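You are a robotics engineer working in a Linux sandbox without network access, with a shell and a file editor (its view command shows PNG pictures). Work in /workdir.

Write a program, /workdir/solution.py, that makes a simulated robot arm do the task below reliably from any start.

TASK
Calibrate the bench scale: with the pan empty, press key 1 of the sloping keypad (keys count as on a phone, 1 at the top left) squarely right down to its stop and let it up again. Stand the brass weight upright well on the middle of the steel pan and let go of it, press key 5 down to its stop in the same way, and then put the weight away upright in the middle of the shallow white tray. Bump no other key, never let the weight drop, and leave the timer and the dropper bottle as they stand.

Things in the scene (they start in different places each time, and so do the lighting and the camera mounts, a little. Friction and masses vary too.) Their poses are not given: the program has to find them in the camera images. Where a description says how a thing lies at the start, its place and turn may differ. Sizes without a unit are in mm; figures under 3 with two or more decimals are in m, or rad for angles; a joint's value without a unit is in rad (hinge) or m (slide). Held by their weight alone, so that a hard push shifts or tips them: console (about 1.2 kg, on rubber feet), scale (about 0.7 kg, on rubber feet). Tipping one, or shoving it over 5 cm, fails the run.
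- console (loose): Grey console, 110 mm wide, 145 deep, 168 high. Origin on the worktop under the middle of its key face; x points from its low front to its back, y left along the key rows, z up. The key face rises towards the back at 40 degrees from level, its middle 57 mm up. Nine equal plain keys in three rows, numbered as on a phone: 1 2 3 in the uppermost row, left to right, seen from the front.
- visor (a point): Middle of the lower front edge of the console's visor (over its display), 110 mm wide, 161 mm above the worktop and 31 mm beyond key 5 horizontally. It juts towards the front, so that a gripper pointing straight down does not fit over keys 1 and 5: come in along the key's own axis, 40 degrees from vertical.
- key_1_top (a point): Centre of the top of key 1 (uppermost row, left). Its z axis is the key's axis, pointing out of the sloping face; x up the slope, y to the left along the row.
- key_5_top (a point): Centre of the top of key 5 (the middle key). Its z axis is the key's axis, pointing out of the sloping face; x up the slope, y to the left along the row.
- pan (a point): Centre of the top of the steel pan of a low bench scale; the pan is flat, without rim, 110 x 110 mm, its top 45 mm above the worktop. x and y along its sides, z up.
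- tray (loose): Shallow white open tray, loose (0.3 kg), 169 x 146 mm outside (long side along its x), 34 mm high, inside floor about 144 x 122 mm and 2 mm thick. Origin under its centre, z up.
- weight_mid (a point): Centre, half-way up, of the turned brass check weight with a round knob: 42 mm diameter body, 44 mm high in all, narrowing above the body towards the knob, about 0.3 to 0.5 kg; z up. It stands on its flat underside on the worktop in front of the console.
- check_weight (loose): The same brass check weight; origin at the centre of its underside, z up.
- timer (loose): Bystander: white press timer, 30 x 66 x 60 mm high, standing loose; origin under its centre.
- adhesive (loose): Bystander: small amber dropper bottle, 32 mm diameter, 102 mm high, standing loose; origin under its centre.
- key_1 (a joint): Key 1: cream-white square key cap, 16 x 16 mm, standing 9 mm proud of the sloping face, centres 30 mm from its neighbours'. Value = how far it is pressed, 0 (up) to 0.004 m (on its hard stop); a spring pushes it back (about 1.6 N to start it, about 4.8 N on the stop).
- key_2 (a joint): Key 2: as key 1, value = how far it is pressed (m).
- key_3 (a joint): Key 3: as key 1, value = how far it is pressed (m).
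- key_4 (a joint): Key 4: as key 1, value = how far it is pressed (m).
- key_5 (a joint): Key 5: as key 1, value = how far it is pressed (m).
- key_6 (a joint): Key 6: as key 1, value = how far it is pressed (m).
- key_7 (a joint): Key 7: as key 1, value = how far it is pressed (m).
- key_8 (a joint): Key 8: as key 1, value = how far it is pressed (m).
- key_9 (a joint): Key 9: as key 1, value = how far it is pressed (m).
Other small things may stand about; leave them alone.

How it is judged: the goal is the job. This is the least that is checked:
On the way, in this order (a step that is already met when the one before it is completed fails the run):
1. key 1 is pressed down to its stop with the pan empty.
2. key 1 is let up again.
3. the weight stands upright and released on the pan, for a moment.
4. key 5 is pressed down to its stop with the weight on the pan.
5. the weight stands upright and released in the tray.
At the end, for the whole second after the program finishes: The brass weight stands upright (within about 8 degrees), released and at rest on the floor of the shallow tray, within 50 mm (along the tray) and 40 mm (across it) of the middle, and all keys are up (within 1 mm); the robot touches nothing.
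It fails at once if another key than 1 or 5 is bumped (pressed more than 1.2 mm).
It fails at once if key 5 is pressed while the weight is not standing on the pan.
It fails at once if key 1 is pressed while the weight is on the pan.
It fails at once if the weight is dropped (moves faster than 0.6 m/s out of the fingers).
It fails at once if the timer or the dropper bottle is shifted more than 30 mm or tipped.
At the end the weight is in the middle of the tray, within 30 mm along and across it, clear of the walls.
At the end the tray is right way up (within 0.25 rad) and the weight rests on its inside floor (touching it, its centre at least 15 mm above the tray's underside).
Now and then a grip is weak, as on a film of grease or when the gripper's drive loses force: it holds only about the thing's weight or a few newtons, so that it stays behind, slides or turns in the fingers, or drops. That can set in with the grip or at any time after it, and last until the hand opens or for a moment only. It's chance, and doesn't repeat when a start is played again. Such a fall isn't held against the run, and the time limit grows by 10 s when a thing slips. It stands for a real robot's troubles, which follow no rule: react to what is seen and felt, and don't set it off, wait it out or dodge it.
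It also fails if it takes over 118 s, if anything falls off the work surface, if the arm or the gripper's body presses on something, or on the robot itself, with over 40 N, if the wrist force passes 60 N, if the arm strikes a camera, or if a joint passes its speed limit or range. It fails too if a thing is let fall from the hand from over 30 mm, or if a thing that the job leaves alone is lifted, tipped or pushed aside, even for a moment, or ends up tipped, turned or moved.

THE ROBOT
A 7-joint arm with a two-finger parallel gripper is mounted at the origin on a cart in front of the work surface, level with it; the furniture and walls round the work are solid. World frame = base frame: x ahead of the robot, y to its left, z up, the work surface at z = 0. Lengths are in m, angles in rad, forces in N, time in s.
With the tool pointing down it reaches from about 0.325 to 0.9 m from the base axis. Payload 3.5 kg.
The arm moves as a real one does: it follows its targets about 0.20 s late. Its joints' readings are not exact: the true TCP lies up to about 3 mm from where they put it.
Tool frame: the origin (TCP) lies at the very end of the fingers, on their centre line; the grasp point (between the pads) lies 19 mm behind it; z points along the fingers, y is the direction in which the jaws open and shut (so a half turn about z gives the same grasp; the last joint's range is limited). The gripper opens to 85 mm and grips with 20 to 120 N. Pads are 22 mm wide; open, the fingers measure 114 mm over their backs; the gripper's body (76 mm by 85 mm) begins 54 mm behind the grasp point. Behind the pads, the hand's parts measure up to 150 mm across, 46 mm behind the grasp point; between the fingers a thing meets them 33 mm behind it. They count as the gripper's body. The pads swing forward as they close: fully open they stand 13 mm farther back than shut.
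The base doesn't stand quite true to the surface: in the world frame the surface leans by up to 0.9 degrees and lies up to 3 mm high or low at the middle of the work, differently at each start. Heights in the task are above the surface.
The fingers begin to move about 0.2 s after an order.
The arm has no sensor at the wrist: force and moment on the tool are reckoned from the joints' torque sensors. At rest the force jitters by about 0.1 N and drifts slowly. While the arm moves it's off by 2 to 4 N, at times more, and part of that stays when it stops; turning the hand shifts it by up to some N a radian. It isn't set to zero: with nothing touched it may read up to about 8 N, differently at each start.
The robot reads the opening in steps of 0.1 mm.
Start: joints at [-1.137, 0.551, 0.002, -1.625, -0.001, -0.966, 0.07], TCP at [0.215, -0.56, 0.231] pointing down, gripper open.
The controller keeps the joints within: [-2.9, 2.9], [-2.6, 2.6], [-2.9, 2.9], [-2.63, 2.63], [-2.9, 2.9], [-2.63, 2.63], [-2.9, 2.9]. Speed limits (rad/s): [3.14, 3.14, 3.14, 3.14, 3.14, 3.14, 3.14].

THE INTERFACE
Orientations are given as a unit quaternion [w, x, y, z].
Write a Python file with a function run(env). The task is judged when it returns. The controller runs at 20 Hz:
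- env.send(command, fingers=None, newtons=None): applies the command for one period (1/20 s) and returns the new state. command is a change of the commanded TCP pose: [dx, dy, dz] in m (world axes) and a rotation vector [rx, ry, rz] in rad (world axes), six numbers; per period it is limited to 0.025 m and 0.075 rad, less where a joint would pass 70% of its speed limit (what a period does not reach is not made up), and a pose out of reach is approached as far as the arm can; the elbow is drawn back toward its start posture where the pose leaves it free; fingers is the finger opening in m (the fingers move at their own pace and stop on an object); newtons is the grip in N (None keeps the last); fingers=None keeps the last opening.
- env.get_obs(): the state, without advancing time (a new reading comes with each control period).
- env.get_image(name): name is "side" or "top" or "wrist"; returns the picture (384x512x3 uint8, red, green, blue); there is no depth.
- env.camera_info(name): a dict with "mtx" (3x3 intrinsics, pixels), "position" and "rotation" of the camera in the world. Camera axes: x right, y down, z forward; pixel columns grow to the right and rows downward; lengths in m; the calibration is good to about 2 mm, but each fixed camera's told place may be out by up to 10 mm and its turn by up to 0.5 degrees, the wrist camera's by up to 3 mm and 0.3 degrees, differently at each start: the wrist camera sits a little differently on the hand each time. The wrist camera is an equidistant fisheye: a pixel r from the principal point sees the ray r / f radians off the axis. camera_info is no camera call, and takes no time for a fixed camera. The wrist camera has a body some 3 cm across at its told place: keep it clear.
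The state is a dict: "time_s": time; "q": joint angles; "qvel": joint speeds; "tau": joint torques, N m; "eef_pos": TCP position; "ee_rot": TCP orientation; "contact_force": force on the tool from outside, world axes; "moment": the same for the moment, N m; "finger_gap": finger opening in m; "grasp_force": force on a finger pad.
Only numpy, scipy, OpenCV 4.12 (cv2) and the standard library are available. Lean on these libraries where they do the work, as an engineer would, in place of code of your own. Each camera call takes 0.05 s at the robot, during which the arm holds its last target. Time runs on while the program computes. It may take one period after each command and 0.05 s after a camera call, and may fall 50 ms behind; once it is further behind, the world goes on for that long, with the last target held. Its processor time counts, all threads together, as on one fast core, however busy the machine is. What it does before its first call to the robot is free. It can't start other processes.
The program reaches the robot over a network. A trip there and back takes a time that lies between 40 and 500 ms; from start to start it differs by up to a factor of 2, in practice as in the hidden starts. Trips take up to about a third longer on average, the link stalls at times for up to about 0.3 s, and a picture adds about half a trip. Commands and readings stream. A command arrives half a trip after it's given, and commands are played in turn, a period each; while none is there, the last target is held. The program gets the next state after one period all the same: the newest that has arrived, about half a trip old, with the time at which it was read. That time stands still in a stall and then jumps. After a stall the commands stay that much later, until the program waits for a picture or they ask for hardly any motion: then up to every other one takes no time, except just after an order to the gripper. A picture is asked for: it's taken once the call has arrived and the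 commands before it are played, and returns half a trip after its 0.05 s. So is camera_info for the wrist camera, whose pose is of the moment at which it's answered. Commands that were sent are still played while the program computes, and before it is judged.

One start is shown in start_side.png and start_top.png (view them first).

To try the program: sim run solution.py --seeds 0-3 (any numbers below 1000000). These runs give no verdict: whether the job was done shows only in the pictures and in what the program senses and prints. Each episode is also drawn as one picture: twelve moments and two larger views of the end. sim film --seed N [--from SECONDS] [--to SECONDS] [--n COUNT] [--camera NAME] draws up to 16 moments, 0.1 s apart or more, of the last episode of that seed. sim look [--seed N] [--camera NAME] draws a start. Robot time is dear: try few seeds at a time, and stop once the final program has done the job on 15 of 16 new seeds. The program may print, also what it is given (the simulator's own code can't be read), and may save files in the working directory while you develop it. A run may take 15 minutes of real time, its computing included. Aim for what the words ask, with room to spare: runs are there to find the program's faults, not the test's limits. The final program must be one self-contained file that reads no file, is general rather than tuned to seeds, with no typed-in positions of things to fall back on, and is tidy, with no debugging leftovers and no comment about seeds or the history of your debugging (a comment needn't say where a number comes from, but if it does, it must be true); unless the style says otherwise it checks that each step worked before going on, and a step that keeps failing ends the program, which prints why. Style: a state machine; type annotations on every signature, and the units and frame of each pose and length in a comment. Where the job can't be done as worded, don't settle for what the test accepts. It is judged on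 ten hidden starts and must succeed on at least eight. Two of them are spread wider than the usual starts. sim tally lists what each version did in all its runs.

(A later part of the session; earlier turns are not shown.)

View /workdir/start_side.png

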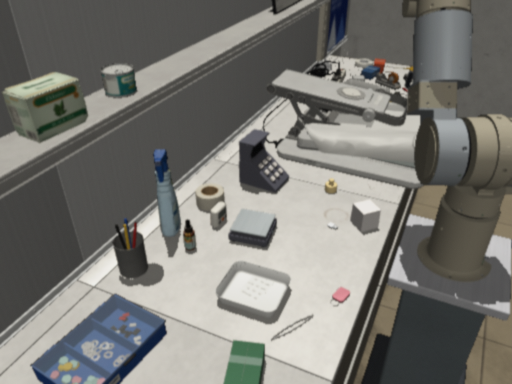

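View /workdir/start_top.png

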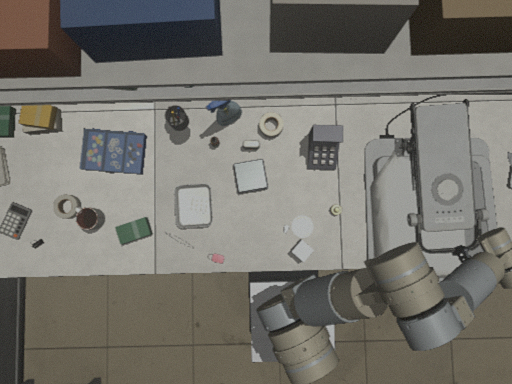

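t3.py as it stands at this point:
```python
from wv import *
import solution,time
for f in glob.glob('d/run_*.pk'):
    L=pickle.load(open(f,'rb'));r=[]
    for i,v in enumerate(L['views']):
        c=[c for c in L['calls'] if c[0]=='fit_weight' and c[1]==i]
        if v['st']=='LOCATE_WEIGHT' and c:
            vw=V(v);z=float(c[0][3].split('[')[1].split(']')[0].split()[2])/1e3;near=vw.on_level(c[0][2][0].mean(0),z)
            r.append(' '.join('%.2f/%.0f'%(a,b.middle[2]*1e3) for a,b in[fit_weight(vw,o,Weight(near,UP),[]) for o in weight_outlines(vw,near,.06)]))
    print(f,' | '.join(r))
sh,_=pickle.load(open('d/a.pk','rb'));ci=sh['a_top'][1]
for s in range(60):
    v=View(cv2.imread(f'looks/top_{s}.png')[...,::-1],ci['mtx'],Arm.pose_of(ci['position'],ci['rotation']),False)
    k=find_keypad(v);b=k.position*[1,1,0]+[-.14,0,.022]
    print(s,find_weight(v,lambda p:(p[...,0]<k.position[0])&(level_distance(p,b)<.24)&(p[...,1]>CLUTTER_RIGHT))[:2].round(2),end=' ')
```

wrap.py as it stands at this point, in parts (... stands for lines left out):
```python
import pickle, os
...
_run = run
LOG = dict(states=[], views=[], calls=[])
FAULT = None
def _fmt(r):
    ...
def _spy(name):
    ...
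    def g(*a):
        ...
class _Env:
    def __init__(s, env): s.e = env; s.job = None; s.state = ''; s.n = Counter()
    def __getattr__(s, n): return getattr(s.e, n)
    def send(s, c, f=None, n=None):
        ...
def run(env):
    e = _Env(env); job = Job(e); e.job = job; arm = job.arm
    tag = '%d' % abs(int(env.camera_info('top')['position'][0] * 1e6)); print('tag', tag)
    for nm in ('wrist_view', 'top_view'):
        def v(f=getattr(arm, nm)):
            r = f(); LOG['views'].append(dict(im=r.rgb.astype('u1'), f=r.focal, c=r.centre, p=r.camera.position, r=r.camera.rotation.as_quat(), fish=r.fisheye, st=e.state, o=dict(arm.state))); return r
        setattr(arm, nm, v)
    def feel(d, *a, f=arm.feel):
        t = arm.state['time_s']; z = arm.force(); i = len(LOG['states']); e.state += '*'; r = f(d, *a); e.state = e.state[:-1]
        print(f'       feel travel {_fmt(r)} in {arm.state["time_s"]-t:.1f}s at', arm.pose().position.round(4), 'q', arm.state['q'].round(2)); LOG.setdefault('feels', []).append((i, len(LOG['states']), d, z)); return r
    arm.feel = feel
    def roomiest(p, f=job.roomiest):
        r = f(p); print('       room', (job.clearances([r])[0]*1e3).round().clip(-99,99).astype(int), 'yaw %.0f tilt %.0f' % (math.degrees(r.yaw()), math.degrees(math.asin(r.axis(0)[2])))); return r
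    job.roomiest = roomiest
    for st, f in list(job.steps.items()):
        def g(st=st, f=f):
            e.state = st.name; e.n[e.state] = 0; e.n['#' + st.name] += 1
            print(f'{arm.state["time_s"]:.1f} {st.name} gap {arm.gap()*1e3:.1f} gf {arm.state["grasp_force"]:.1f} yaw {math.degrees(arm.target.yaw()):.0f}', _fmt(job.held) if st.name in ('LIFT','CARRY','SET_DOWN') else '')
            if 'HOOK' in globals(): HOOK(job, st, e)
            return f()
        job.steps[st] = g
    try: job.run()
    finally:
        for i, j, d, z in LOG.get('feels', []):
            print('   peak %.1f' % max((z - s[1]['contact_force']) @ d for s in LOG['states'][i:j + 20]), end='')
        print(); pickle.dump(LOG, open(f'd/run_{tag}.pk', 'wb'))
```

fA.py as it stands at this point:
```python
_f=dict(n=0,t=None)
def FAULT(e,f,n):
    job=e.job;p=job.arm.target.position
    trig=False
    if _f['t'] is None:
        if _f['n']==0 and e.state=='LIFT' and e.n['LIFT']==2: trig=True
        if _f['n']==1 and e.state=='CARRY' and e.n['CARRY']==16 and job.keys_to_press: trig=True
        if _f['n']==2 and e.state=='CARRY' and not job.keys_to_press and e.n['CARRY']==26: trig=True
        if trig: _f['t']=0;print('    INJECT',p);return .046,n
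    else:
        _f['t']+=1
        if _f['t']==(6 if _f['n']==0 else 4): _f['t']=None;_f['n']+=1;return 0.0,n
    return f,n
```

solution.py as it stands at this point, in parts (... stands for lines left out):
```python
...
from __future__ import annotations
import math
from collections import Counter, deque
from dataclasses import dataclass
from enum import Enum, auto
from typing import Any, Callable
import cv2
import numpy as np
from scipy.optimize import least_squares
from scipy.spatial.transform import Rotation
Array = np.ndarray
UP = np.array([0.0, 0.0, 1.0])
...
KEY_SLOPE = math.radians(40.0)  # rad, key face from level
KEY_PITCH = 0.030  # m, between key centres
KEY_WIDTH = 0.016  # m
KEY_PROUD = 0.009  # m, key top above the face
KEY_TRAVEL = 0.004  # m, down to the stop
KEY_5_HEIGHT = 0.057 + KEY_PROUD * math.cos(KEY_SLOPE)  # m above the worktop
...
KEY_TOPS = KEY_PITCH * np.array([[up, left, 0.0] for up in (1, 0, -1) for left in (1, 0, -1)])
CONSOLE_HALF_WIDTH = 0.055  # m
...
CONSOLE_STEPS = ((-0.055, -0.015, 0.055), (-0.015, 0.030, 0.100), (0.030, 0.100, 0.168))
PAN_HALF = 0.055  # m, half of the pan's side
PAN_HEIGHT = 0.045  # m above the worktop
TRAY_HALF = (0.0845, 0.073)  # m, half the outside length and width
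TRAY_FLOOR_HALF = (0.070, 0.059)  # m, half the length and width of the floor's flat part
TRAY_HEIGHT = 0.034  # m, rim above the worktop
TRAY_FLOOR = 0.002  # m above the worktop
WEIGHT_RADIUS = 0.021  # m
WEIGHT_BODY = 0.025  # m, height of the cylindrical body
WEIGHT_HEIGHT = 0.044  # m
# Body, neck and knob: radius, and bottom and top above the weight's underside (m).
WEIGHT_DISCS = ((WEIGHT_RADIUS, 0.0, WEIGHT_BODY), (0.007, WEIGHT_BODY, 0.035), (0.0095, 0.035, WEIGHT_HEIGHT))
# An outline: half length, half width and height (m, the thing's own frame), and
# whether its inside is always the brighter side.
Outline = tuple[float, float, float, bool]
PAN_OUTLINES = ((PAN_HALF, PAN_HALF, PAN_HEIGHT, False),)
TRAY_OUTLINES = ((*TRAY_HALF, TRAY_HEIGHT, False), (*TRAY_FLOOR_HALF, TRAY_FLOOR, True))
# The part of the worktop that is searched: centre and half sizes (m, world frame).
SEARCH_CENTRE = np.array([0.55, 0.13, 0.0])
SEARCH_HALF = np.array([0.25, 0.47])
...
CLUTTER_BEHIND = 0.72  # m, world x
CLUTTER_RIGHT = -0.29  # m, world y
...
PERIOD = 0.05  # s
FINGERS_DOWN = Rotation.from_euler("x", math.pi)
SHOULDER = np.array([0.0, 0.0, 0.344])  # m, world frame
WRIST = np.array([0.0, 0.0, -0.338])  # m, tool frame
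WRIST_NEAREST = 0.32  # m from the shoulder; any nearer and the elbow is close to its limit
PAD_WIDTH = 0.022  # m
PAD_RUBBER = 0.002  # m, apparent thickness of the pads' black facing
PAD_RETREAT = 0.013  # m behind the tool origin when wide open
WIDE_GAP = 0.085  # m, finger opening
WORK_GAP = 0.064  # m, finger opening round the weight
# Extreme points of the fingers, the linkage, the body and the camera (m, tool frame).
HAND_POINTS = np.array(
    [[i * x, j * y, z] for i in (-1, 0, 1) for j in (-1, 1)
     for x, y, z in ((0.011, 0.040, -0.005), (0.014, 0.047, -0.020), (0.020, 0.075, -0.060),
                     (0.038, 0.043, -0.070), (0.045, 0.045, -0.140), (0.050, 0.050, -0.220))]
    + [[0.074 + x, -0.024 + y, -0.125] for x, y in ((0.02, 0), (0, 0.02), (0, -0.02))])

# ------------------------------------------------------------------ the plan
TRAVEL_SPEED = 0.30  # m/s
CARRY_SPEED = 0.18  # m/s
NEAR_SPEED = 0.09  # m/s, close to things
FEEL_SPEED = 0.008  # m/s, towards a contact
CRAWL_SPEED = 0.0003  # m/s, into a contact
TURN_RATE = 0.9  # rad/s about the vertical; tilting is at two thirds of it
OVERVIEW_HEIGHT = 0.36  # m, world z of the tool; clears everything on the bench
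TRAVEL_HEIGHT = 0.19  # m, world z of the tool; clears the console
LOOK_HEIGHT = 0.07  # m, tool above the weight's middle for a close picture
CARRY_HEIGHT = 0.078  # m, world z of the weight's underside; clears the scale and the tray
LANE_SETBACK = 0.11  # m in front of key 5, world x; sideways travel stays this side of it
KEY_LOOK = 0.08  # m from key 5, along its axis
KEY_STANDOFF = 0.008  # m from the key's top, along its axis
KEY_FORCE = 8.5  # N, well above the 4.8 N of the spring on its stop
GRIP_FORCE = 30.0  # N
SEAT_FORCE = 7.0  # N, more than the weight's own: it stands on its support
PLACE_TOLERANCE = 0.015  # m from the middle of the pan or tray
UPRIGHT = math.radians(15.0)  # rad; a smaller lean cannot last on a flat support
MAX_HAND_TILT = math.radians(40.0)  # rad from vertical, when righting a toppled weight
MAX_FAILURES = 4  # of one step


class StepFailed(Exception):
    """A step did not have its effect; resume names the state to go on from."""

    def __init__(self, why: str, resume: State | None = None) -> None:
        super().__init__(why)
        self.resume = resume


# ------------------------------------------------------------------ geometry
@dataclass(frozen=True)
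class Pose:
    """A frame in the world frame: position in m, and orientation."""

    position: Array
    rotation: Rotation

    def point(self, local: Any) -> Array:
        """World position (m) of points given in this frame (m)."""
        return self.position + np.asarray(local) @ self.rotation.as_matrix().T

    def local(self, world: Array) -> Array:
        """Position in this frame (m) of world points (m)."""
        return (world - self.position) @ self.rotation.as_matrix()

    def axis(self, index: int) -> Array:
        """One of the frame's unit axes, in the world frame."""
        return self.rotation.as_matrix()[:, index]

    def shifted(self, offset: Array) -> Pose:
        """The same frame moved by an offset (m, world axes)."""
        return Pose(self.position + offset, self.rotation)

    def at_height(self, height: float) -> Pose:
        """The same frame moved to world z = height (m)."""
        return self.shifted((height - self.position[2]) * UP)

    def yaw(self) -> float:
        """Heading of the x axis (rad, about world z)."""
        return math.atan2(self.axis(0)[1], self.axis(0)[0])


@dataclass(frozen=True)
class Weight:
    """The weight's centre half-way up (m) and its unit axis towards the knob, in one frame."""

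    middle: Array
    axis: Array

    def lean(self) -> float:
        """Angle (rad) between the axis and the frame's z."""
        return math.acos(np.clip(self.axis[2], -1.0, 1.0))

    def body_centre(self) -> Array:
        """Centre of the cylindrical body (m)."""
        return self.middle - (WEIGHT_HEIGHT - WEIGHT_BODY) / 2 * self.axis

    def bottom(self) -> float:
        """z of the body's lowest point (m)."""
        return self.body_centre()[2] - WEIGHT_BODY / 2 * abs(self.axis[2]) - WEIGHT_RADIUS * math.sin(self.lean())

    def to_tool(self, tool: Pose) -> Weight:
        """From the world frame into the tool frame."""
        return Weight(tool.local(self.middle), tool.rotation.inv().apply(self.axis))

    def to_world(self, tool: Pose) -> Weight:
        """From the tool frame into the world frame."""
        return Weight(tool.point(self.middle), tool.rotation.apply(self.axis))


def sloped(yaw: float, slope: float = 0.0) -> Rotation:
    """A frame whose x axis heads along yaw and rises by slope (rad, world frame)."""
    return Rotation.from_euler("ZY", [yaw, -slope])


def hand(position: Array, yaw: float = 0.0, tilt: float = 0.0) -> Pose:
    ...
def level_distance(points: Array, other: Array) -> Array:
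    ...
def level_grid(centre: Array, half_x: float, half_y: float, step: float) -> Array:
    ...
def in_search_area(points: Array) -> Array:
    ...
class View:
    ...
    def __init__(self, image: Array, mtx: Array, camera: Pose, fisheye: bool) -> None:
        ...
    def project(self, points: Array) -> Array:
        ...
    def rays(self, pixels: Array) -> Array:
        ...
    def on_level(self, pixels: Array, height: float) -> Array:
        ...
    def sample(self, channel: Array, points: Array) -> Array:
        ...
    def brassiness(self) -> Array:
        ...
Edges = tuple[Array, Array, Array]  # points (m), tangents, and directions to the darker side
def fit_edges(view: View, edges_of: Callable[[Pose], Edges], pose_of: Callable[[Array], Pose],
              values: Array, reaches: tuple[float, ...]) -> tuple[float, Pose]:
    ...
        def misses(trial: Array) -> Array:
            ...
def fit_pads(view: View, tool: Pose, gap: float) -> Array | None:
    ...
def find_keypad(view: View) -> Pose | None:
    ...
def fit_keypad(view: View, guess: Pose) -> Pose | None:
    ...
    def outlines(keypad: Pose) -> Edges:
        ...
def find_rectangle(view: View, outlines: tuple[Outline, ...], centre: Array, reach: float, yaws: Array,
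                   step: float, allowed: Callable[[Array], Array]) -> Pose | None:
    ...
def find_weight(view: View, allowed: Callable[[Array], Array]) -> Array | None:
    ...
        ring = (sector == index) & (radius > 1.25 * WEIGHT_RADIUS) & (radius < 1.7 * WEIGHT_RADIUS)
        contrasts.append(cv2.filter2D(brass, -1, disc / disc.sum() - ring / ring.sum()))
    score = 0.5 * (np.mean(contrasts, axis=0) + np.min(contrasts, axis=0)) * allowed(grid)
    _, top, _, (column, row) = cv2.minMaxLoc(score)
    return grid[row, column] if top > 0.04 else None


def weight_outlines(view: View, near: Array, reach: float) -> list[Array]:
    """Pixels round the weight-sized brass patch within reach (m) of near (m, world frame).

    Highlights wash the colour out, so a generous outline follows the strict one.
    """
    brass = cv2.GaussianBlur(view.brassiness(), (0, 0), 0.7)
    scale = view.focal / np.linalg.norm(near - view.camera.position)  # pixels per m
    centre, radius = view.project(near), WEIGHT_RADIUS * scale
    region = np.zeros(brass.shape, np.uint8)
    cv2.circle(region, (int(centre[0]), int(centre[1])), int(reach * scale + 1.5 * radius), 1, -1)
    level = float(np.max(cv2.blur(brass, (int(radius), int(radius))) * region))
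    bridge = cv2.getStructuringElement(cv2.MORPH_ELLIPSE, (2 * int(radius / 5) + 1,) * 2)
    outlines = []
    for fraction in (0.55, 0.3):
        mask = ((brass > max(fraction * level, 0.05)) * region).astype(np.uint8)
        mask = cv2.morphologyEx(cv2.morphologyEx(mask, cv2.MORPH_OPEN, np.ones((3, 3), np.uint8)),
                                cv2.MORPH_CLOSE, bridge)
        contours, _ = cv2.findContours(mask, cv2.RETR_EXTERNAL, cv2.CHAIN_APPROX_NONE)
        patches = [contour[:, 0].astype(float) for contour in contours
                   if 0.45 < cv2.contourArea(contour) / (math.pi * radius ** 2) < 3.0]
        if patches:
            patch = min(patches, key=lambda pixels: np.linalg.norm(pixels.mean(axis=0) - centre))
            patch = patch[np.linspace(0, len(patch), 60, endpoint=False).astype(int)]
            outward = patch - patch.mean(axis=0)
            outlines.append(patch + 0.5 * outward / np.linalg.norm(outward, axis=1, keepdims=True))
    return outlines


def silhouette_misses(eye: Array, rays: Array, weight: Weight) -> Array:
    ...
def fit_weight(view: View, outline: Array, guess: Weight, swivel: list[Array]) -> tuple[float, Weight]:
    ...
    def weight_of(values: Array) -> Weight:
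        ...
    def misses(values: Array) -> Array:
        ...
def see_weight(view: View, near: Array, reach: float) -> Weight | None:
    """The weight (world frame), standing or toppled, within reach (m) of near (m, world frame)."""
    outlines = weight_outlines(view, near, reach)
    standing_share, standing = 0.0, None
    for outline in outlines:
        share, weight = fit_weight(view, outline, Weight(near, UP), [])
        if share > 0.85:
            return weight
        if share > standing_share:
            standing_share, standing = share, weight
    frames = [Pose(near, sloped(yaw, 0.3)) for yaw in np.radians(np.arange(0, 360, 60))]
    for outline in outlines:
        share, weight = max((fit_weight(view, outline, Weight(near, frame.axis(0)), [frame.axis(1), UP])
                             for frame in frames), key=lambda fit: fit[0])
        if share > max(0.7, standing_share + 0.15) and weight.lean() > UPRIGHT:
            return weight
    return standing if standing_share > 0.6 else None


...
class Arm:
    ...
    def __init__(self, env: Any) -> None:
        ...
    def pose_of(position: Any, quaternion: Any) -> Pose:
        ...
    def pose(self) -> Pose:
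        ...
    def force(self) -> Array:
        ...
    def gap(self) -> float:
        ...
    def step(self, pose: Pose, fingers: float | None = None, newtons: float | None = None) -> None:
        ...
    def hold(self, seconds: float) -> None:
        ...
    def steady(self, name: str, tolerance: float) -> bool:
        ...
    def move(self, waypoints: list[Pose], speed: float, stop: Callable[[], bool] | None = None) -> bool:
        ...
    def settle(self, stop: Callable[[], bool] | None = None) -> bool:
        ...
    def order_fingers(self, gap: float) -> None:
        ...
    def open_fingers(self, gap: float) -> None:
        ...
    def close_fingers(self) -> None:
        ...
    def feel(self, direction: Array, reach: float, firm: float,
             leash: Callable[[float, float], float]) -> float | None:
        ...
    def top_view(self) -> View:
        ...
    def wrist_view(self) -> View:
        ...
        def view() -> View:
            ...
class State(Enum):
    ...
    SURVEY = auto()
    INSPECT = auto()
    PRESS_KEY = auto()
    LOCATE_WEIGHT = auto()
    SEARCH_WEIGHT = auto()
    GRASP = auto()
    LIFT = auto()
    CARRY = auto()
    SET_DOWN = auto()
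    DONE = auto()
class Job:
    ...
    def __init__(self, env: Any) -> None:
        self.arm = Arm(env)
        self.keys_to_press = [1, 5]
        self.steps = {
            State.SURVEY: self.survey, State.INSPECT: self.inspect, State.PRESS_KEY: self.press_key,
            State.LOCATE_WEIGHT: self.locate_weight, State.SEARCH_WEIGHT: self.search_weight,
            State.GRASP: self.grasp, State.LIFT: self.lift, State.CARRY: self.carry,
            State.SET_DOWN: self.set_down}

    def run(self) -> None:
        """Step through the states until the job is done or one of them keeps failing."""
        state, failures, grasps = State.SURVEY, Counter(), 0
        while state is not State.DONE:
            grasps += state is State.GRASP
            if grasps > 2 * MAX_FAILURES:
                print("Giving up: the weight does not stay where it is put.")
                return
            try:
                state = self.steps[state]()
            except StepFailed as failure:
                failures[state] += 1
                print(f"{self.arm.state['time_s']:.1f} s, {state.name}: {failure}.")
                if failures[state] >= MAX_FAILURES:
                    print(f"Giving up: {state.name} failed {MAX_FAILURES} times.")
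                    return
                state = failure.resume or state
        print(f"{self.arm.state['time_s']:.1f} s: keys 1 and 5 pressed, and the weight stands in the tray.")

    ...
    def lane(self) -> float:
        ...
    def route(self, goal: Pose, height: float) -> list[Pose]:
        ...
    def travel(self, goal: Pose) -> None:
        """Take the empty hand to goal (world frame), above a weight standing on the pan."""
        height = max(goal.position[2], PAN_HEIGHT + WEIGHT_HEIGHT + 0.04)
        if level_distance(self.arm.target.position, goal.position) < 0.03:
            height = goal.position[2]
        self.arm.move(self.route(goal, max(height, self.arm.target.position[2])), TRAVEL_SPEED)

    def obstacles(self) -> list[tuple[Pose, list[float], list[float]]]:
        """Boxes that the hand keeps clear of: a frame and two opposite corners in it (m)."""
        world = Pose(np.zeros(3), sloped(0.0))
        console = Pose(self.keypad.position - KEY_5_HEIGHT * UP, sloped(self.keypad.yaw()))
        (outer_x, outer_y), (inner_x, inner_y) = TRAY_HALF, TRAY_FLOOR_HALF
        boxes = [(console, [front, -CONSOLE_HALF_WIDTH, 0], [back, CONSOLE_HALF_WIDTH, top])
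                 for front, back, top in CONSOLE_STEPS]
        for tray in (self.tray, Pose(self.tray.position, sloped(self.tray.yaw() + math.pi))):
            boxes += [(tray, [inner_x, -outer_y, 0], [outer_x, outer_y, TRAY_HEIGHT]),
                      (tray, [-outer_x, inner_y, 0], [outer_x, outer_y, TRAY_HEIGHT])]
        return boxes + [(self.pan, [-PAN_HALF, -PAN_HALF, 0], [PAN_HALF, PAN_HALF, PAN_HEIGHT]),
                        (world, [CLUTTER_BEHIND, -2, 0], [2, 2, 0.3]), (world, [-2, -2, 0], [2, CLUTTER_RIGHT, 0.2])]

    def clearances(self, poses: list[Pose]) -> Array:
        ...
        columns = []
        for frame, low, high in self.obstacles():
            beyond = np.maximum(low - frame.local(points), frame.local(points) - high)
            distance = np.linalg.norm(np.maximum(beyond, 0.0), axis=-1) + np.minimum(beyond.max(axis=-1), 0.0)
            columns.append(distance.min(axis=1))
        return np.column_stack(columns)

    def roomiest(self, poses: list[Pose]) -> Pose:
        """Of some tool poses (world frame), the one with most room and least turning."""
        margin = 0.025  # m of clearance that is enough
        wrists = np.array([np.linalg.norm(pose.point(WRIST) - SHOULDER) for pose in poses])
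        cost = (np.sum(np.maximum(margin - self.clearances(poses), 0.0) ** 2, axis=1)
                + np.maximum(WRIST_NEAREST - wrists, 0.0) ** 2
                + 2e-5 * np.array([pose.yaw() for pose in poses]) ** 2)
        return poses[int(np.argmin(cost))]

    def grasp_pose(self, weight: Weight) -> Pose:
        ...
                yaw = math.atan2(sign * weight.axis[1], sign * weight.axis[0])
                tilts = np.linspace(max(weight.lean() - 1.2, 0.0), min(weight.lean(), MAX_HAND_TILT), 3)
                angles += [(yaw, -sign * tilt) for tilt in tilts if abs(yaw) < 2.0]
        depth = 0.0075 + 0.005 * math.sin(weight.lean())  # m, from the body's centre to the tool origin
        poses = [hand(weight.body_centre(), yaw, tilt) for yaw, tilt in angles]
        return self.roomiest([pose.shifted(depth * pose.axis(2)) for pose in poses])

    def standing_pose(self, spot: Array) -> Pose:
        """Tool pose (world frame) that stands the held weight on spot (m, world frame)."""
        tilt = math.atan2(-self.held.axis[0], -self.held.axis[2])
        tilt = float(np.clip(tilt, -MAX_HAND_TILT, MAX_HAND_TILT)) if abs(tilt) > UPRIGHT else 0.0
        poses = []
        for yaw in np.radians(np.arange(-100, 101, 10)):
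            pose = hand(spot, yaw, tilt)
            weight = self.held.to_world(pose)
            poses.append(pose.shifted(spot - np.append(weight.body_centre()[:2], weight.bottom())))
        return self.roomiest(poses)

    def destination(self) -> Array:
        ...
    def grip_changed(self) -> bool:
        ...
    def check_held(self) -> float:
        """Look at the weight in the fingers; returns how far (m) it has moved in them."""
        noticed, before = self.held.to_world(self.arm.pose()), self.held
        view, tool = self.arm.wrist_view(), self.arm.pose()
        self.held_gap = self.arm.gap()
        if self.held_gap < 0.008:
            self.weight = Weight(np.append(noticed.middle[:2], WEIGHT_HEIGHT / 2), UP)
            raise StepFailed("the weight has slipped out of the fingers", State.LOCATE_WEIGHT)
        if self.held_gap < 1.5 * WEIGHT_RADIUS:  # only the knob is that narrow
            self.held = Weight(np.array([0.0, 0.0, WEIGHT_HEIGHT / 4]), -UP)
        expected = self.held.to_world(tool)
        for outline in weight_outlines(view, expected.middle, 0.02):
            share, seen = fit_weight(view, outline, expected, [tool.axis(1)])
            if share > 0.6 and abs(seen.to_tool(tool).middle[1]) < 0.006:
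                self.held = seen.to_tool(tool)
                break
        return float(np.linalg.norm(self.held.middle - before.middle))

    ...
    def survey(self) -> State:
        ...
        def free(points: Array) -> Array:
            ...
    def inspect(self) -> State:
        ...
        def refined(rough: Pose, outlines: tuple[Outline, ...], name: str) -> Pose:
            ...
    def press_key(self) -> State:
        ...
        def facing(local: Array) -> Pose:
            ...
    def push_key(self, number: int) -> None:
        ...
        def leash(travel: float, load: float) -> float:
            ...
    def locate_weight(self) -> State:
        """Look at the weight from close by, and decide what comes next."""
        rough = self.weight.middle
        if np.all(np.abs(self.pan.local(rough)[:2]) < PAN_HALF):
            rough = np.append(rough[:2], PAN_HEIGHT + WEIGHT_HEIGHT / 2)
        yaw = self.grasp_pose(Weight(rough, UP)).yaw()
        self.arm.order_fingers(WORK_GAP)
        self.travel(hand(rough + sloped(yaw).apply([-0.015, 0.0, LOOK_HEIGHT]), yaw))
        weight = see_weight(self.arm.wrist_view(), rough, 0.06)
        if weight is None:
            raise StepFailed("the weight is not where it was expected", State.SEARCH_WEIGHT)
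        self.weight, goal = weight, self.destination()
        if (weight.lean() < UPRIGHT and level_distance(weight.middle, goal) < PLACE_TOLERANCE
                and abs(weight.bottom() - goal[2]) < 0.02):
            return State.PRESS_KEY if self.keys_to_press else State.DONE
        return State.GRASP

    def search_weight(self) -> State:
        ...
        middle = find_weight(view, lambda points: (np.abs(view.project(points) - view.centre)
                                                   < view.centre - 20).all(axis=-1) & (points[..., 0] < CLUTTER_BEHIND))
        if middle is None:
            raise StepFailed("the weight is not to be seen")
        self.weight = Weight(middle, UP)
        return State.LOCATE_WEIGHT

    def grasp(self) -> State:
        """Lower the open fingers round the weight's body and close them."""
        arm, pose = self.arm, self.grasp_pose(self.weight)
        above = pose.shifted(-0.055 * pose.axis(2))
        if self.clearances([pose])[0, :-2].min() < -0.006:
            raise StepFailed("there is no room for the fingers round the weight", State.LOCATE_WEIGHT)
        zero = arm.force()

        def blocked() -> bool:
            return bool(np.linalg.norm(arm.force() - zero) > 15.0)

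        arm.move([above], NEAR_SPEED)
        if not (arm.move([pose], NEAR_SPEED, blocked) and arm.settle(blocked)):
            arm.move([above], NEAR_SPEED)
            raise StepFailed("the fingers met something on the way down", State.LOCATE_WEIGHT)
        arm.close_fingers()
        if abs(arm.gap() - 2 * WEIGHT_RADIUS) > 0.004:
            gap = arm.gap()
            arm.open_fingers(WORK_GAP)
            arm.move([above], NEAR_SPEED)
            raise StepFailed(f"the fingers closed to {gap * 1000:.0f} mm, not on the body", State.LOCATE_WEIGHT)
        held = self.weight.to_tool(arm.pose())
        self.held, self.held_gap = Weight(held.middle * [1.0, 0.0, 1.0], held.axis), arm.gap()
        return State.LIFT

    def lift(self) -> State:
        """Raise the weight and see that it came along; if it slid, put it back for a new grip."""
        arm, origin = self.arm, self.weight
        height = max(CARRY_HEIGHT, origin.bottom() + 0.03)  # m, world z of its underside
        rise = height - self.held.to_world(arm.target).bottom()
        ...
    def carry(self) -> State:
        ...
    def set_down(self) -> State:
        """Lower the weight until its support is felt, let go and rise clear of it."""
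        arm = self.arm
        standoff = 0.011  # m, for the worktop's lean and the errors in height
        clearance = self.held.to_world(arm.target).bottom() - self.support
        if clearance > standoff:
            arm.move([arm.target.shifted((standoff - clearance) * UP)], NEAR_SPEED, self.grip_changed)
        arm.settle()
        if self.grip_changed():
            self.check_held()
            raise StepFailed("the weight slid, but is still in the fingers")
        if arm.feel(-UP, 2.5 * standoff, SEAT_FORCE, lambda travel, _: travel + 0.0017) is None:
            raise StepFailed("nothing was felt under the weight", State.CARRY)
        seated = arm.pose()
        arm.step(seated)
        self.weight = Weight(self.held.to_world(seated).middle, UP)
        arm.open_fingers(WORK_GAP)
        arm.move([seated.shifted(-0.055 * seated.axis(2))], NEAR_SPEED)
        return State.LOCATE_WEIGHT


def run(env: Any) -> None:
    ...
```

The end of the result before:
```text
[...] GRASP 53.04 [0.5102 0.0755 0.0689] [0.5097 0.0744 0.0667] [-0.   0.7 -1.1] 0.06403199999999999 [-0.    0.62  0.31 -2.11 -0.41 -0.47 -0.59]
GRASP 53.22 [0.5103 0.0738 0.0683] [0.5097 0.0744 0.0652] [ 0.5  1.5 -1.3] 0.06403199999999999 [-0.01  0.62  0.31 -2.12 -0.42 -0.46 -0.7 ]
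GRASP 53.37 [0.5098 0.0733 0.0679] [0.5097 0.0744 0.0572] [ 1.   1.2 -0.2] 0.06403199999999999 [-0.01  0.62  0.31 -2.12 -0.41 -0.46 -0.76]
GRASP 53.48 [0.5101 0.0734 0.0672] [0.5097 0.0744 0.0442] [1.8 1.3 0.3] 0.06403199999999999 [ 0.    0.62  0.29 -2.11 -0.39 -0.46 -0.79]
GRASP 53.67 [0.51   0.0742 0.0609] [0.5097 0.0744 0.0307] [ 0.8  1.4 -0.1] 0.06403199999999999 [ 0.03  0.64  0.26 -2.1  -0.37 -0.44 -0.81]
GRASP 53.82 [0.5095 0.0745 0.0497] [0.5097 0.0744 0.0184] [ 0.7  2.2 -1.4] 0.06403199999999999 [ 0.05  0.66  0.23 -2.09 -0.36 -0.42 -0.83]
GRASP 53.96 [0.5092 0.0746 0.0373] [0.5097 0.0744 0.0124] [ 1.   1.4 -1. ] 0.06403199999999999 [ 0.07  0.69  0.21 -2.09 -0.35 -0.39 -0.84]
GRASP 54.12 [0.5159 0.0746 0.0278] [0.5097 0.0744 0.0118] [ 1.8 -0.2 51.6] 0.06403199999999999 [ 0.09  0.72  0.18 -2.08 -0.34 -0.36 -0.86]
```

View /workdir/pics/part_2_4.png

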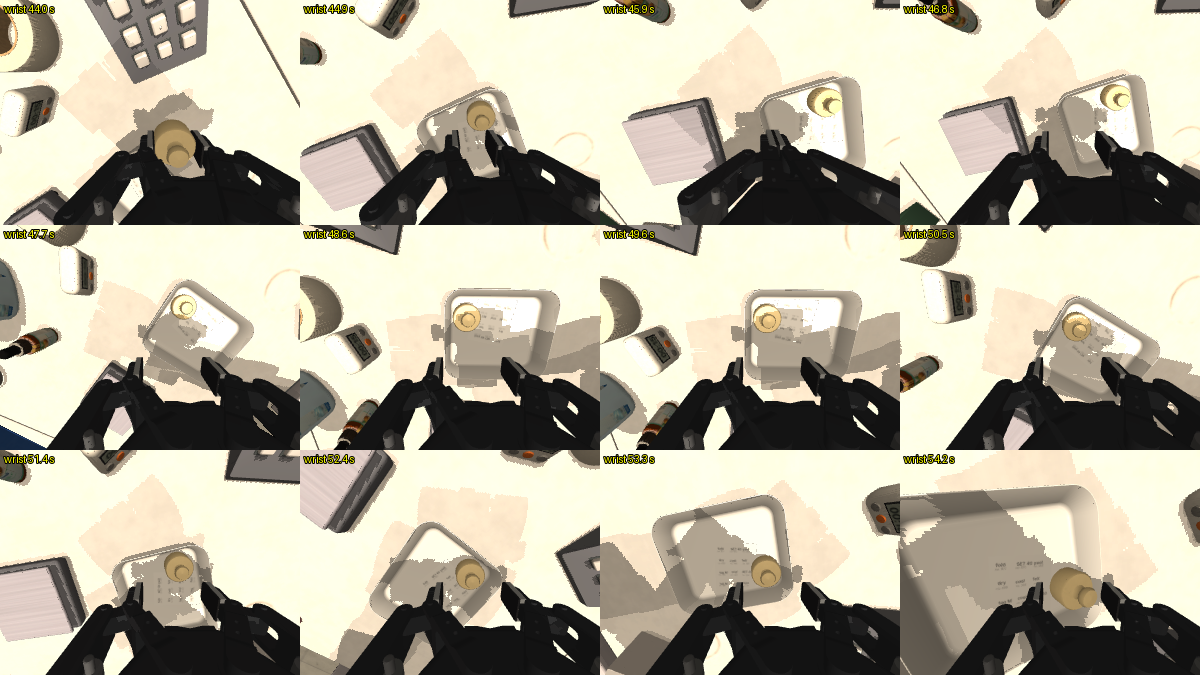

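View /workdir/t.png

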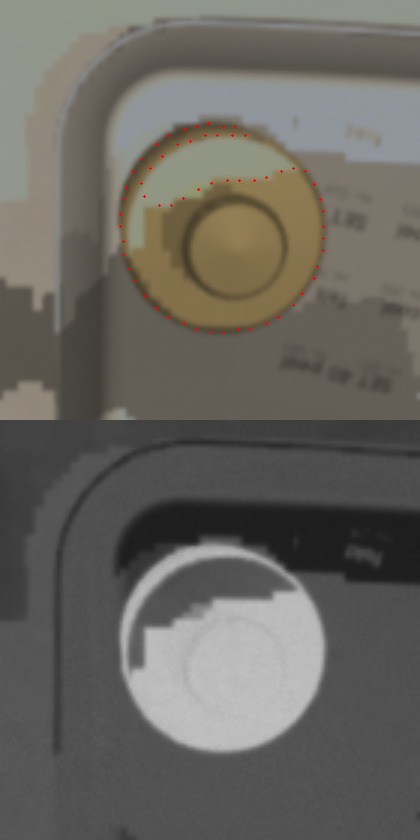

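```bash
cd /workdir; python3 - <<'E'
s=open('solution.py').read()
def rep(a,b):
    global s
    assert s.count(a)==1,a
    s=s.replace(a,b)
a=s.index('# Extreme points of the fingers');b=s.index('# ------------------------------------------------------------------ the plan')
s=s[:a]+'''KNOB_GAP = 0.036  # m, finger opening round the knob alone
FINGER_BACK = 0.0145  # m, from a pad's face to the finger's back
# Points on the linkage, the body, the wrist and the camera (m, tool frame).
HAND_POINTS = np.array(
    [[i * x, j * y, z] for i in (-1, 0, 1) for j in (-1, 0, 1)
     for x, y, z in ((0.020, 0.075, -0.060), (0.038, 0.043, -0.070), (0.045, 0.045, -0.140), (0.050, 0.050, -0.220))]
    + [[0.074 + x, -0.024 + y, -0.125] for x, y in ((0.02, 0), (0, 0.02), (0, -0.02))])

'''+s[b:]
rep("WEIGHT_HEIGHT = 0.044  # m\n","WEIGHT_HEIGHT = 0.044  # m\nKNOB_RADIUS = 0.0095  # m\n")
rep("(0.0095, 0.035, WEIGHT_HEIGHT))","\n                (KNOB_RADIUS, 0.035, WEIGHT_HEIGHT))")
s=s.replace("0.035), \n","0.035),\n")
a=s.index('    def obstacles');b=s.index('    def standing_pose')
s=s[:a]+'''    def over_pan(self, point: Array) -> bool:
        """Whether a point (m, world frame) lies above the pan."""
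        return bool(np.all(np.abs(self.pan.local(point)[:2]) < PAN_HALF))

    def obstacles(self, spot: Array) -> list[Box]:
        """The things that stand round a spot (m, world frame), as boxes."""
        console = Pose(self.keypad.position - KEY_5_HEIGHT * UP, sloped(self.keypad.yaw()))
        (outer_x, outer_y), (inner_x, inner_y) = TRAY_HALF, TRAY_FLOOR_HALF
        boxes = [(console, [front, -CONSOLE_HALF_WIDTH, 0], [back, CONSOLE_HALF_WIDTH, top])
                 for front, back, top in CONSOLE_STEPS]
        for tray in (self.tray, Pose(self.tray.position, sloped(self.tray.yaw() + math.pi))):
            boxes += [(tray, [inner_x, -outer_y, 0], [outer_x, outer_y, TRAY_HEIGHT]),
                      (tray, [-outer_x, inner_y, 0], [outer_x, outer_y, TRAY_HEIGHT])]
        if not self.over_pan(spot):
            boxes.append((self.pan, [-PAN_HALF, -PAN_HALF, 0], [PAN_HALF, PAN_HALF, PAN_HEIGHT]))
        return boxes

    def roomiest(self, poses: list[Pose], gap: float) -> tuple[Pose, float]:
        """The tool pose (world frame) with most room and least turning, and that room (m).

        The fingers are taken to be open by up to gap (m).
        """
        margin = 0.025  # m of room that is enough
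        fingers = [[x, side * across * (gap / 2 + back), z] for x in (-PAD_WIDTH / 2, PAD_WIDTH / 2)
                   for side in (-1, 1) for across in (0.5, 0.75, 1.0)
                   for back, z in ((FINGER_BACK / 2, -0.004), (FINGER_BACK, -0.018))]
        points = np.array([pose.point(np.vstack([fingers, HAND_POINTS])) for pose in poses])
        world = Pose(np.zeros(3), sloped(0.0))
        clutter = [(world, [CLUTTER_BEHIND, -2, 0], [2, 2, 0.3]), (world, [-2, -2, 0], [2, CLUTTER_RIGHT, 0.2])]
        room = np.array([box_distance(box, points).min(axis=1) for box in self.obstacles(poses[0].position)])
        leeway = np.array([box_distance(box, points).min(axis=1) for box in clutter])
        wrists = np.array([np.linalg.norm(pose.point(WRIST) - SHOULDER) for pose in poses])
        yaws = np.array([pose.yaw() for pose in poses])
        cost = (np.sum(np.maximum(margin - np.vstack([room, leeway]), 0.0) ** 2, axis=0)
                + np.maximum(WRIST_NEAREST - wrists, 0.0) ** 2
                + 2e-5 * yaws ** 2 + 1e-5 * (yaws - self.arm.target.yaw()) ** 2)
        best = int(np.argmin(cost))
        return poses[best], float(room[:, best].min())

    def plan_grip(self, weight: Weight) -> Grip:
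        """How to take the weight (world frame): by its body, or in a tight place by its knob."""
        if weight.lean() < UPRIGHT:
            angles = [(yaw, 0.0) for yaw in HAND_YAWS]
        else:
            angles = []
            for sign in (1.0, -1.0):
                yaw = math.atan2(sign * weight.axis[1], sign * weight.axis[0])
                tilts = np.linspace(max(weight.lean() - 1.2, 0.0), min(weight.lean(), MAX_HAND_TILT), 3)
                angles += [(yaw, -sign * tilt) for tilt in tilts if abs(yaw) < 2.0]
        depth = 0.0075 + 0.005 * math.sin(weight.lean())  # m, from the body's centre to the tool origin
        poses = [hand(weight.body_centre(), yaw, tilt) for yaw, tilt in angles]
        pose, room = self.roomiest([pose.shifted(depth * pose.axis(2)) for pose in poses], WORK_GAP)
        if room > 0.006 or weight.lean() > 3 * UPRIGHT:
            return Grip(pose, WORK_GAP, 2 * WEIGHT_RADIUS, room)
        neck = weight.middle + (WEIGHT_BODY + 0.005 - WEIGHT_HEIGHT / 2) * weight.axis  # m, world frame
        pose, room = self.roomiest([hand(neck, yaw, tilt) for yaw, tilt in angles], KNOB_GAP)
        return Grip(pose, KNOB_GAP, 2 * KNOB_RADIUS, room)

'''+s[b:]
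rep("""        for yaw in np.radians(np.arange(-100, 101, 10)):
            pose = hand(spot""","""        for yaw in HAND_YAWS:
            pose = hand(spot""")
rep("return self.roomiest(poses)\n","return self.roomiest(poses, WORK_GAP)[0]\n")
rep("MAX_FAILURES = ","HAND_YAWS = np.radians(np.arange(-100, 101, 10))  # rad, world frame; headings tried for the hand\nMAX_FAILURES = ")
rep('''def sloped(''','''@dataclass(frozen=True)
class Grip:
    """A tool pose (world frame), the finger openings before and on the weight, and the room to spare (m)."""

    pose: Pose
    open_gap: float
    width: float
    room: float


Box = tuple[Pose, list[float], list[float]]  # a frame, and the lowest and highest corner in it (m)


def box_distance(box: Box, points: Array) -> Array:
    """Distance (m) of world points (m) from a box; negative inside it."""
    frame, low, high = box
    beyond = np.maximum(low - frame.local(points), frame.local(points) - high)
    return np.linalg.norm(np.maximum(beyond, 0.0), axis=-1) + np.minimum(beyond.max(axis=-1), 0.0)


def sloped(''')
rep("if np.all(np.abs(self.pan.local(rough)[:2]) < PAN_HALF):","if self.over_pan(rough):")
rep("yaw = self.grasp_pose(Weight(rough, UP)).yaw()","yaw = self.plan_grip(Weight(rough, UP)).pose.yaw()")
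a=s.index('    def grasp(self)');b=s.index('        held = self.weight.to_tool')
s=s[:a]+'''    def grasp(self) -> State:
        """Lower the open fingers round the weight and close them."""
        arm, grip = self.arm, self.plan_grip(self.weight)
        if grip.room < 0.0:
            raise StepFailed("there is no room for the fingers round the weight", State.LOCATE_WEIGHT)
        above = grip.pose.shifted(-0.055 * grip.pose.axis(2))
        arm.order_fingers(grip.open_gap)
        arm.move([above], NEAR_SPEED)
        if abs(grip.pose.yaw() - arm.pose().yaw()) > 0.1 or grip.open_gap != WORK_GAP:
            arm.settle()
        zero = arm.force()

        def blocked() -> bool:
            return bool(np.linalg.norm(arm.force() - zero) > 15.0)

        if not (arm.move([grip.pose], NEAR_SPEED, blocked) and arm.settle(blocked)):
            arm.move([above], NEAR_SPEED)
            raise StepFailed("the fingers met something on the way down", State.LOCATE_WEIGHT)
        arm.close_fingers()
        gap = arm.gap()
        if abs(gap - grip.width) > 0.005:
            arm.open_fingers(max(grip.open_gap, gap))
            arm.move([above], NEAR_SPEED)
            raise StepFailed(f"the fingers closed to {gap * 1000:.0f} mm, not on the weight", State.LOCATE_WEIGHT)
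'''+s[b:]
rep("""        if self.held_gap < 1.5 * WEIGHT_RADIUS:  # only the knob is that narrow
""","""        if self.held_gap < 1.5 * WEIGHT_RADIUS < earlier_gap:  # it has slid down to the knob
""")
rep("noticed, before = self.held.to_world(self.arm.pose()), self.held","noticed, before, earlier_gap = self.held.to_world(self.arm.pose()), self.held, self.held_gap")
rep("""        arm.open_fingers(WORK_GAP)
        arm.move([seated""","""        arm.open_fingers(WORK_GAP if self.held_gap > KNOB_GAP - 0.008 else KNOB_GAP)
        arm.move([seated""")
rep("Highlights wash the colour out, so a generous outline follows the strict one.","Highlights wash the colour out, so the strict outline is followed by its convex hull\n    and by the same two at a lower threshold.")
rep("for fraction in (0.55, 0.3):","for fraction, growth in ((0.55, 0.5), (0.3, -0.3)):  # of the level; pixels to the true edge")
a=s.index('        patches = [contour');b=s.index('    return outlines')
s=s[:a]+'''        patches = [contour for contour in contours
                   if 0.45 < cv2.contourArea(cv2.convexHull(contour)) / (math.pi * radius ** 2) < 3.0]
        if patches:
            patch = min(patches, key=lambda pixels: np.linalg.norm(pixels.mean(axis=0) - centre))
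            outlines += [spread_along(polygon[:, 0], growth) for polygon in (patch, cv2.convexHull(patch))]
'''+s[b:]
rep('def weight_outlines','''def spread_along(polygon: Array, growth: float) -> Array:
    """Evenly spaced points round a polygon (pixels), moved outwards by growth (pixels)."""
    ring = np.vstack([polygon, polygon[:1]]).astype(float)
    lengths = np.append(0.0, np.cumsum(np.linalg.norm(np.diff(ring, axis=0), axis=1)))
    stations = np.linspace(0.0, lengths[-1], 60, endpoint=False)
    points = np.column_stack([np.interp(stations, lengths, column) for column in ring.T])
    outward = points - points.mean(axis=0)
    return points + growth * outward / np.linalg.norm(outward, axis=1, keepdims=True)


def weight_outlines''')
rep("""    for outline in outlines:
        share, weight = max(""","""    for outline in outlines[::2]:  # a hull would hide the neck
        share, weight = max(""")
# vary the viewpoint after a failed look
rep("""        self.travel(hand(rough + sloped(yaw).apply([-0.015, 0.0, LOOK_HEIGHT]), yaw))
""","""        ahead = LOOK_OFFSETS[self.failures[State.LOCATE_WEIGHT] % len(LOOK_OFFSETS)]
        self.travel(hand(rough + sloped(yaw).apply([ahead, 0.0, LOOK_HEIGHT]), yaw))
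""")
rep("CARRY_HEIGHT = ","LOOK_OFFSETS = (-0.015, 0.010, -0.045)  # m along tool x; another after each failed look, for another light\nCARRY_HEIGHT = ")
rep("state, failures, grasps = State.SURVEY, Counter(), 0","state, grasps = State.SURVEY, 0")
s=s.replace("                failures[state] += 1","                self.failures[state] += 1").replace("if failures[state] >=","if self.failures[state] >=")
rep("        self.steps = {","        self.failures: Counter[State] = Counter()\n        self.steps = {")
open('solution.py','w').write(s)
w=open('wrap.py').read()
a=w.index("    def roomiest");b=w.index("    job.roomiest =")
w=w[:a]+"""    def roomiest(p, g, f=job.roomiest):
        r = f(p, g); print('       room %.0f gap %.0f yaw %.0f tilt %.0f' % (r[1]*1e3, g*1e3, math.degrees(r[0].yaw()), math.degrees(math.asin(r[0].axis(0)[2])))); return r
"""+w[b:]
open('wrap.py','w').write(w)
E
sed -i '/^sh,_=/,$d' t3.py; python3 t3.py;  sed -i "s/_f=dict(n=0/_f=dict(n=1/; s/e.n\['CARRY'\]==26/e.n['CARRY']==12/" fA.py; cat solution.py wrap.py fA.py > dev.py; sim run dev.py --seeds 4
```

```text
d/run_308620.pk 0.68/20 1.00/22 1.00/19 1.00/21 | 1.00/68 1.00/70 1.00/66 1.00/68 | 1.00/68 1.00/69 1.00/67 1.00/68 | 1.00/23 1.00/25 1.00/22 1.00/23
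d/run_328190.pk 1.00/18 1.00/19 1.00/18 1.00/19 | 1.00/61 1.00/62 1.00/59 1.00/61 | 1.00/61 1.00/62 1.00/59 1.00/61 | 1.00/16 1.00/17 1.00/15 1.00/16
d/run_380849.pk 1.00/22 1.00/23 1.00/23 1.00/25 | 1.00/21 1.00/23 1.00/24 1.00/25 | 0.67/22 1.00/23 1.00/24 1.00/25
d/run_360857.pk 1.00/24 1.00/25 1.00/23 1.00/24 | 1.00/65 1.00/67 1.00/64 1.00/65 | 1.00/65 1.00/67 1.00/64 1.00/66 | 1.00/20 1.00/21 1.00/19 1.00/21
d/run_336661.pk 1.00/28 1.00/29 1.00/27 1.00/29 | 1.00/64 1.00/65 1.00/65 1.00/66 | 1.00/62 1.00/63 1.00/65 1.00/66 | 1.00/27 1.00/28 1.00/26 1.00/27
seed 4: ran (41.11 s, 1.32 s of it while the program computed)
  peaks (forces smoothed over 0.04 s; joint_speed as a share of its limit): {'wrist_N': 15.01, 'joint_speed': 0.36}
  printed:
    tag 380849
    0.0 SURVEY gap 85.4 gf 0.0 yaw -69 
           find_keypad P[625.9 -78.1  63.9] yaw -18.0
           find_rectangle P[444.1 106.7   0. ] yaw -2.0
           find_rectangle P[502.3 307.8   0. ] yaw -4.0
           find_weight [ 0.538 -0.014  0.022]
    3.5 INSPECT gap 85.4 gf 0.0 yaw 0 
           fit_edges 0.9792 P[452.1 286.8 219.1] yaw 0.0
           fit_pads [0.0005 0.0006 0.    ]
           find_rectangle P[514.4 308.1   0. ] yaw -5.5
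           find_rectangle P[459.  104.3   0. ] yaw -3.5
    10.3 PRESS_KEY gap 85.4 gf 0.0 yaw 0 
           fit_edges 0.9167 P[640.7 -80.7  65.1] yaw -17.2
           fit_keypad P[640.7 -80.7  65.1] yaw -17.2
           feel travel 0.0096 in 2.1s at [ 0.6721 -0.0594  0.0834] q [ 0.26  0.85 -0.24 -2.02  0.32  0.37  0.13]
    21.8 LOCATE_WEIGHT gap 0.0 gf 0.0 yaw -18 
           room 22 gap 64 yaw -30 tilt 0
           fit_weight 1.0000 W[548.3 -16.8  22. ] ax[0. 0. 1.]
    23.7 GRASP gap 64.0 gf 0.0 yaw -30 
           room 19 gap 64 yaw -40 tilt -0
    27.7 LIFT gap 40.7 gf 31.9 yaw -40 W[ -0.2  -0.  -16.8] ax[ 0.  0. -1.]
           fit_weight 0.9667 W[548.6 -17.6 101.4] ax[ 0.03 -0.03  1.  ]
    29.8 CARRY gap 40.7 gf 31.4 yaw -40 W[  0.5   0.2 -18.1] ax[ 0.04  0.   -1.  ]
           room 93 gap 64 yaw -10 tilt 0
        INJECT [0.51   0.0434 0.0827]
    32.6 s, CARRY: the weight has slipped out of the fingers.
    32.6 LOCATE_WEIGHT gap 0.0 gf 0.0 yaw -23 
           room 4 gap 64 yaw 0 tilt 0
           room 5 gap 36 yaw 0 tilt 0
           fit_weight 0.4000 W[507.3 113.7  33.7] ax[0. 0. 1.]
           fit_weight 0.5833 W[508.7 114.3  37. ] ax[0. 0. 1.]
           fit_weight 0.4167 W[507.1 113.6  33.7] ax[0. 0. 1.]
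           fit_weight 0.5667 W[508.8 114.3  37.5] ax[0. 0. 1.]
           fit_weight 0.9500 W[511.8 115.8  21. ] ax[0.94 0.35 0.05]
           fit_weight 0.2167 W[511.5 121.4  31.2] ax[0.46 0.86 0.22]
           fit_weight 0.4167 W[509.8 123.   44.5] ax[-0.57  0.77 -0.29]
           fit_weight 0.3500 W[506.6 113.1  35. ] ax[-0.12 -0.12  0.98]
           fit_weight 0.3333 W[513.7 108.   57.6] ax[-0.32 -0.92  0.23]
           fit_weight 0.5333 W[520.9 112.   55.9] ax[ 0.38 -0.92 -0.12]
    35.0 GRASP gap 64.0 gf 0.0 yaw 0 
           room -3 gap 64 yaw 20 tilt -40
    35.0 s, GRASP: there is no room for the fingers round the weight.
    35.0 LOCATE_WEIGHT gap 64.0 gf 0.0 yaw 0 
           room -6 gap 64 yaw -90 tilt 0
           room 5 gap 36 yaw 0 tilt 0
           fit_weight 0.3833 W[507.9 114.   33.7] ax[0. 0. 1.]
           fit_weight 0.5500 W[509.5 114.6  37.5] ax[0. 0. 1.]
           fit_weight 0.3833 W[508.1 113.8  34.2] ax[0. 0. 1.]
           fit_weight 0.5167 W[509.8 114.8  38.4] ax[0. 0. 1.]
           fit_weight 0.9667 W[512.3 115.6  20.2] ax[0.93 0.36 0.06]
           fit_weight 0.2500 W[513.  121.7  31.6] ax[0.53 0.81 0.26]
           fit_weight 0.3833 W[510.9 124.   48.8] ax[-0.66  0.74 -0.14]
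           fit_weight 0.5833 W[496.7 109.8  27. ] ax[-0.64 -0.23  0.73]
           fit_weight 0.2667 W[506.2 109.4  31.6] ax[-0.36 -0.92 -0.12]
           fit_weight 0.3833 W[516.9 108.4  39.6] ax[ 0.59 -0.72  0.36]
    36.7 GRASP gap 64.0 gf 0.0 yaw 0 
           room -4 gap 64 yaw 21 tilt -40
    36.7 s, GRASP: there is no room for the fingers round the weight.
    36.7 LOCATE_WEIGHT gap 64.0 gf 0.0 yaw 0 
           room -6 gap 64 yaw -90 tilt 0
           room 5 gap 36 yaw 0 tilt 0
           fit_weight 0.4000 W[507.5 114.1  33.6] ax[0. 0. 1.]
           fit_weight 0.5667 W[509.5 115.   38.7] ax[0. 0. 1.]
           fit_weight 0.3333 W[508.4 114.5  36.4] ax[0. 0. 1.]
           fit_weight 0.5833 W[509.6 115.1  39.1] ax[0. 0. 1.]
           fit_weight 0.9667 W[512.2 115.9  21.1] ax[0.93 0.36 0.06]
           fit_weight 0.2333 W[513.3 122.8  32.3] ax[0.53 0.79 0.3 ]
           fit_weight 0.4000 W[508.1 115.3  36.9] ax[-0.3   0.27  0.91]
           fit_weight 0.2333 W[505.8 120.3  48.1] ax[-0.78  0.46  0.42]
           fit_weight 0.3500 W[514.8 110.3  57. ] ax[-0.2  -0.93  0.29]
           fit_weight 0.4833 W[520.6 113.9  54.2] ax[ 0.38 -0.92 -0.04]
    37.9 GRASP gap 64.0 gf 0.0 yaw 0 
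           room -4 gap 64 yaw 21 tilt -40
    37.9 s, GRASP: there is no room for the fingers round the weight.
    37.9 LOCATE_WEIGHT gap 64.0 gf 0.0 yaw 0 
           room -6 gap 64 yaw -90 tilt 0
           room 5 gap 36 yaw 0 tilt 0
           fit_weight 0.4000 W[507.7 113.9  32.3] ax[0. 0. 1.]
           fit_weight 0.5333 W[509.9 114.7  37.4] ax[0. 0. 1.]
           fit_weight 0.4000 W[508.3 114.1  33.6] ax[0. 0. 1.]
           fit_weight 0.5833 W[510.  114.8  37.6] ax[0. 0. 1.]
           fit_weight 0.9333 W[512.4 115.5  19.7] ax[0.93 0.36 0.07]
           fit_weight 0.9333 W[512.4 115.5  19.7] ax[0.93 0.36 0.07]
           fit_weight 0.5167 W[516.4 129.5  62.1] ax[-0.35  0.88  0.31]
           fit_weight 0.4333 W[510.1 115.2  39.4] ax[-0.35  0.28  0.89]
           fit_weight 0.2500 W[506.7 107.   39.9] ax[-0.22 -0.83  0.51]
           fit_weight 0.5333 W[522.1 111.   54.2] ax[ 0.24 -0.93 -0.28]
    39.1 GRASP gap 64.0 gf 0.0 yaw 0 
           room -4 gap 64 yaw 21 tilt -40
    39.1 s, GRASP: there is no room for the fingers round the weight.
    Giving up: GRASP failed 4 times.
       peak 14.9
seed 4 drawn, picture: /workdir/pics/film_10_4.png
1 run
```

View /workdir/pics/film_10_4.png

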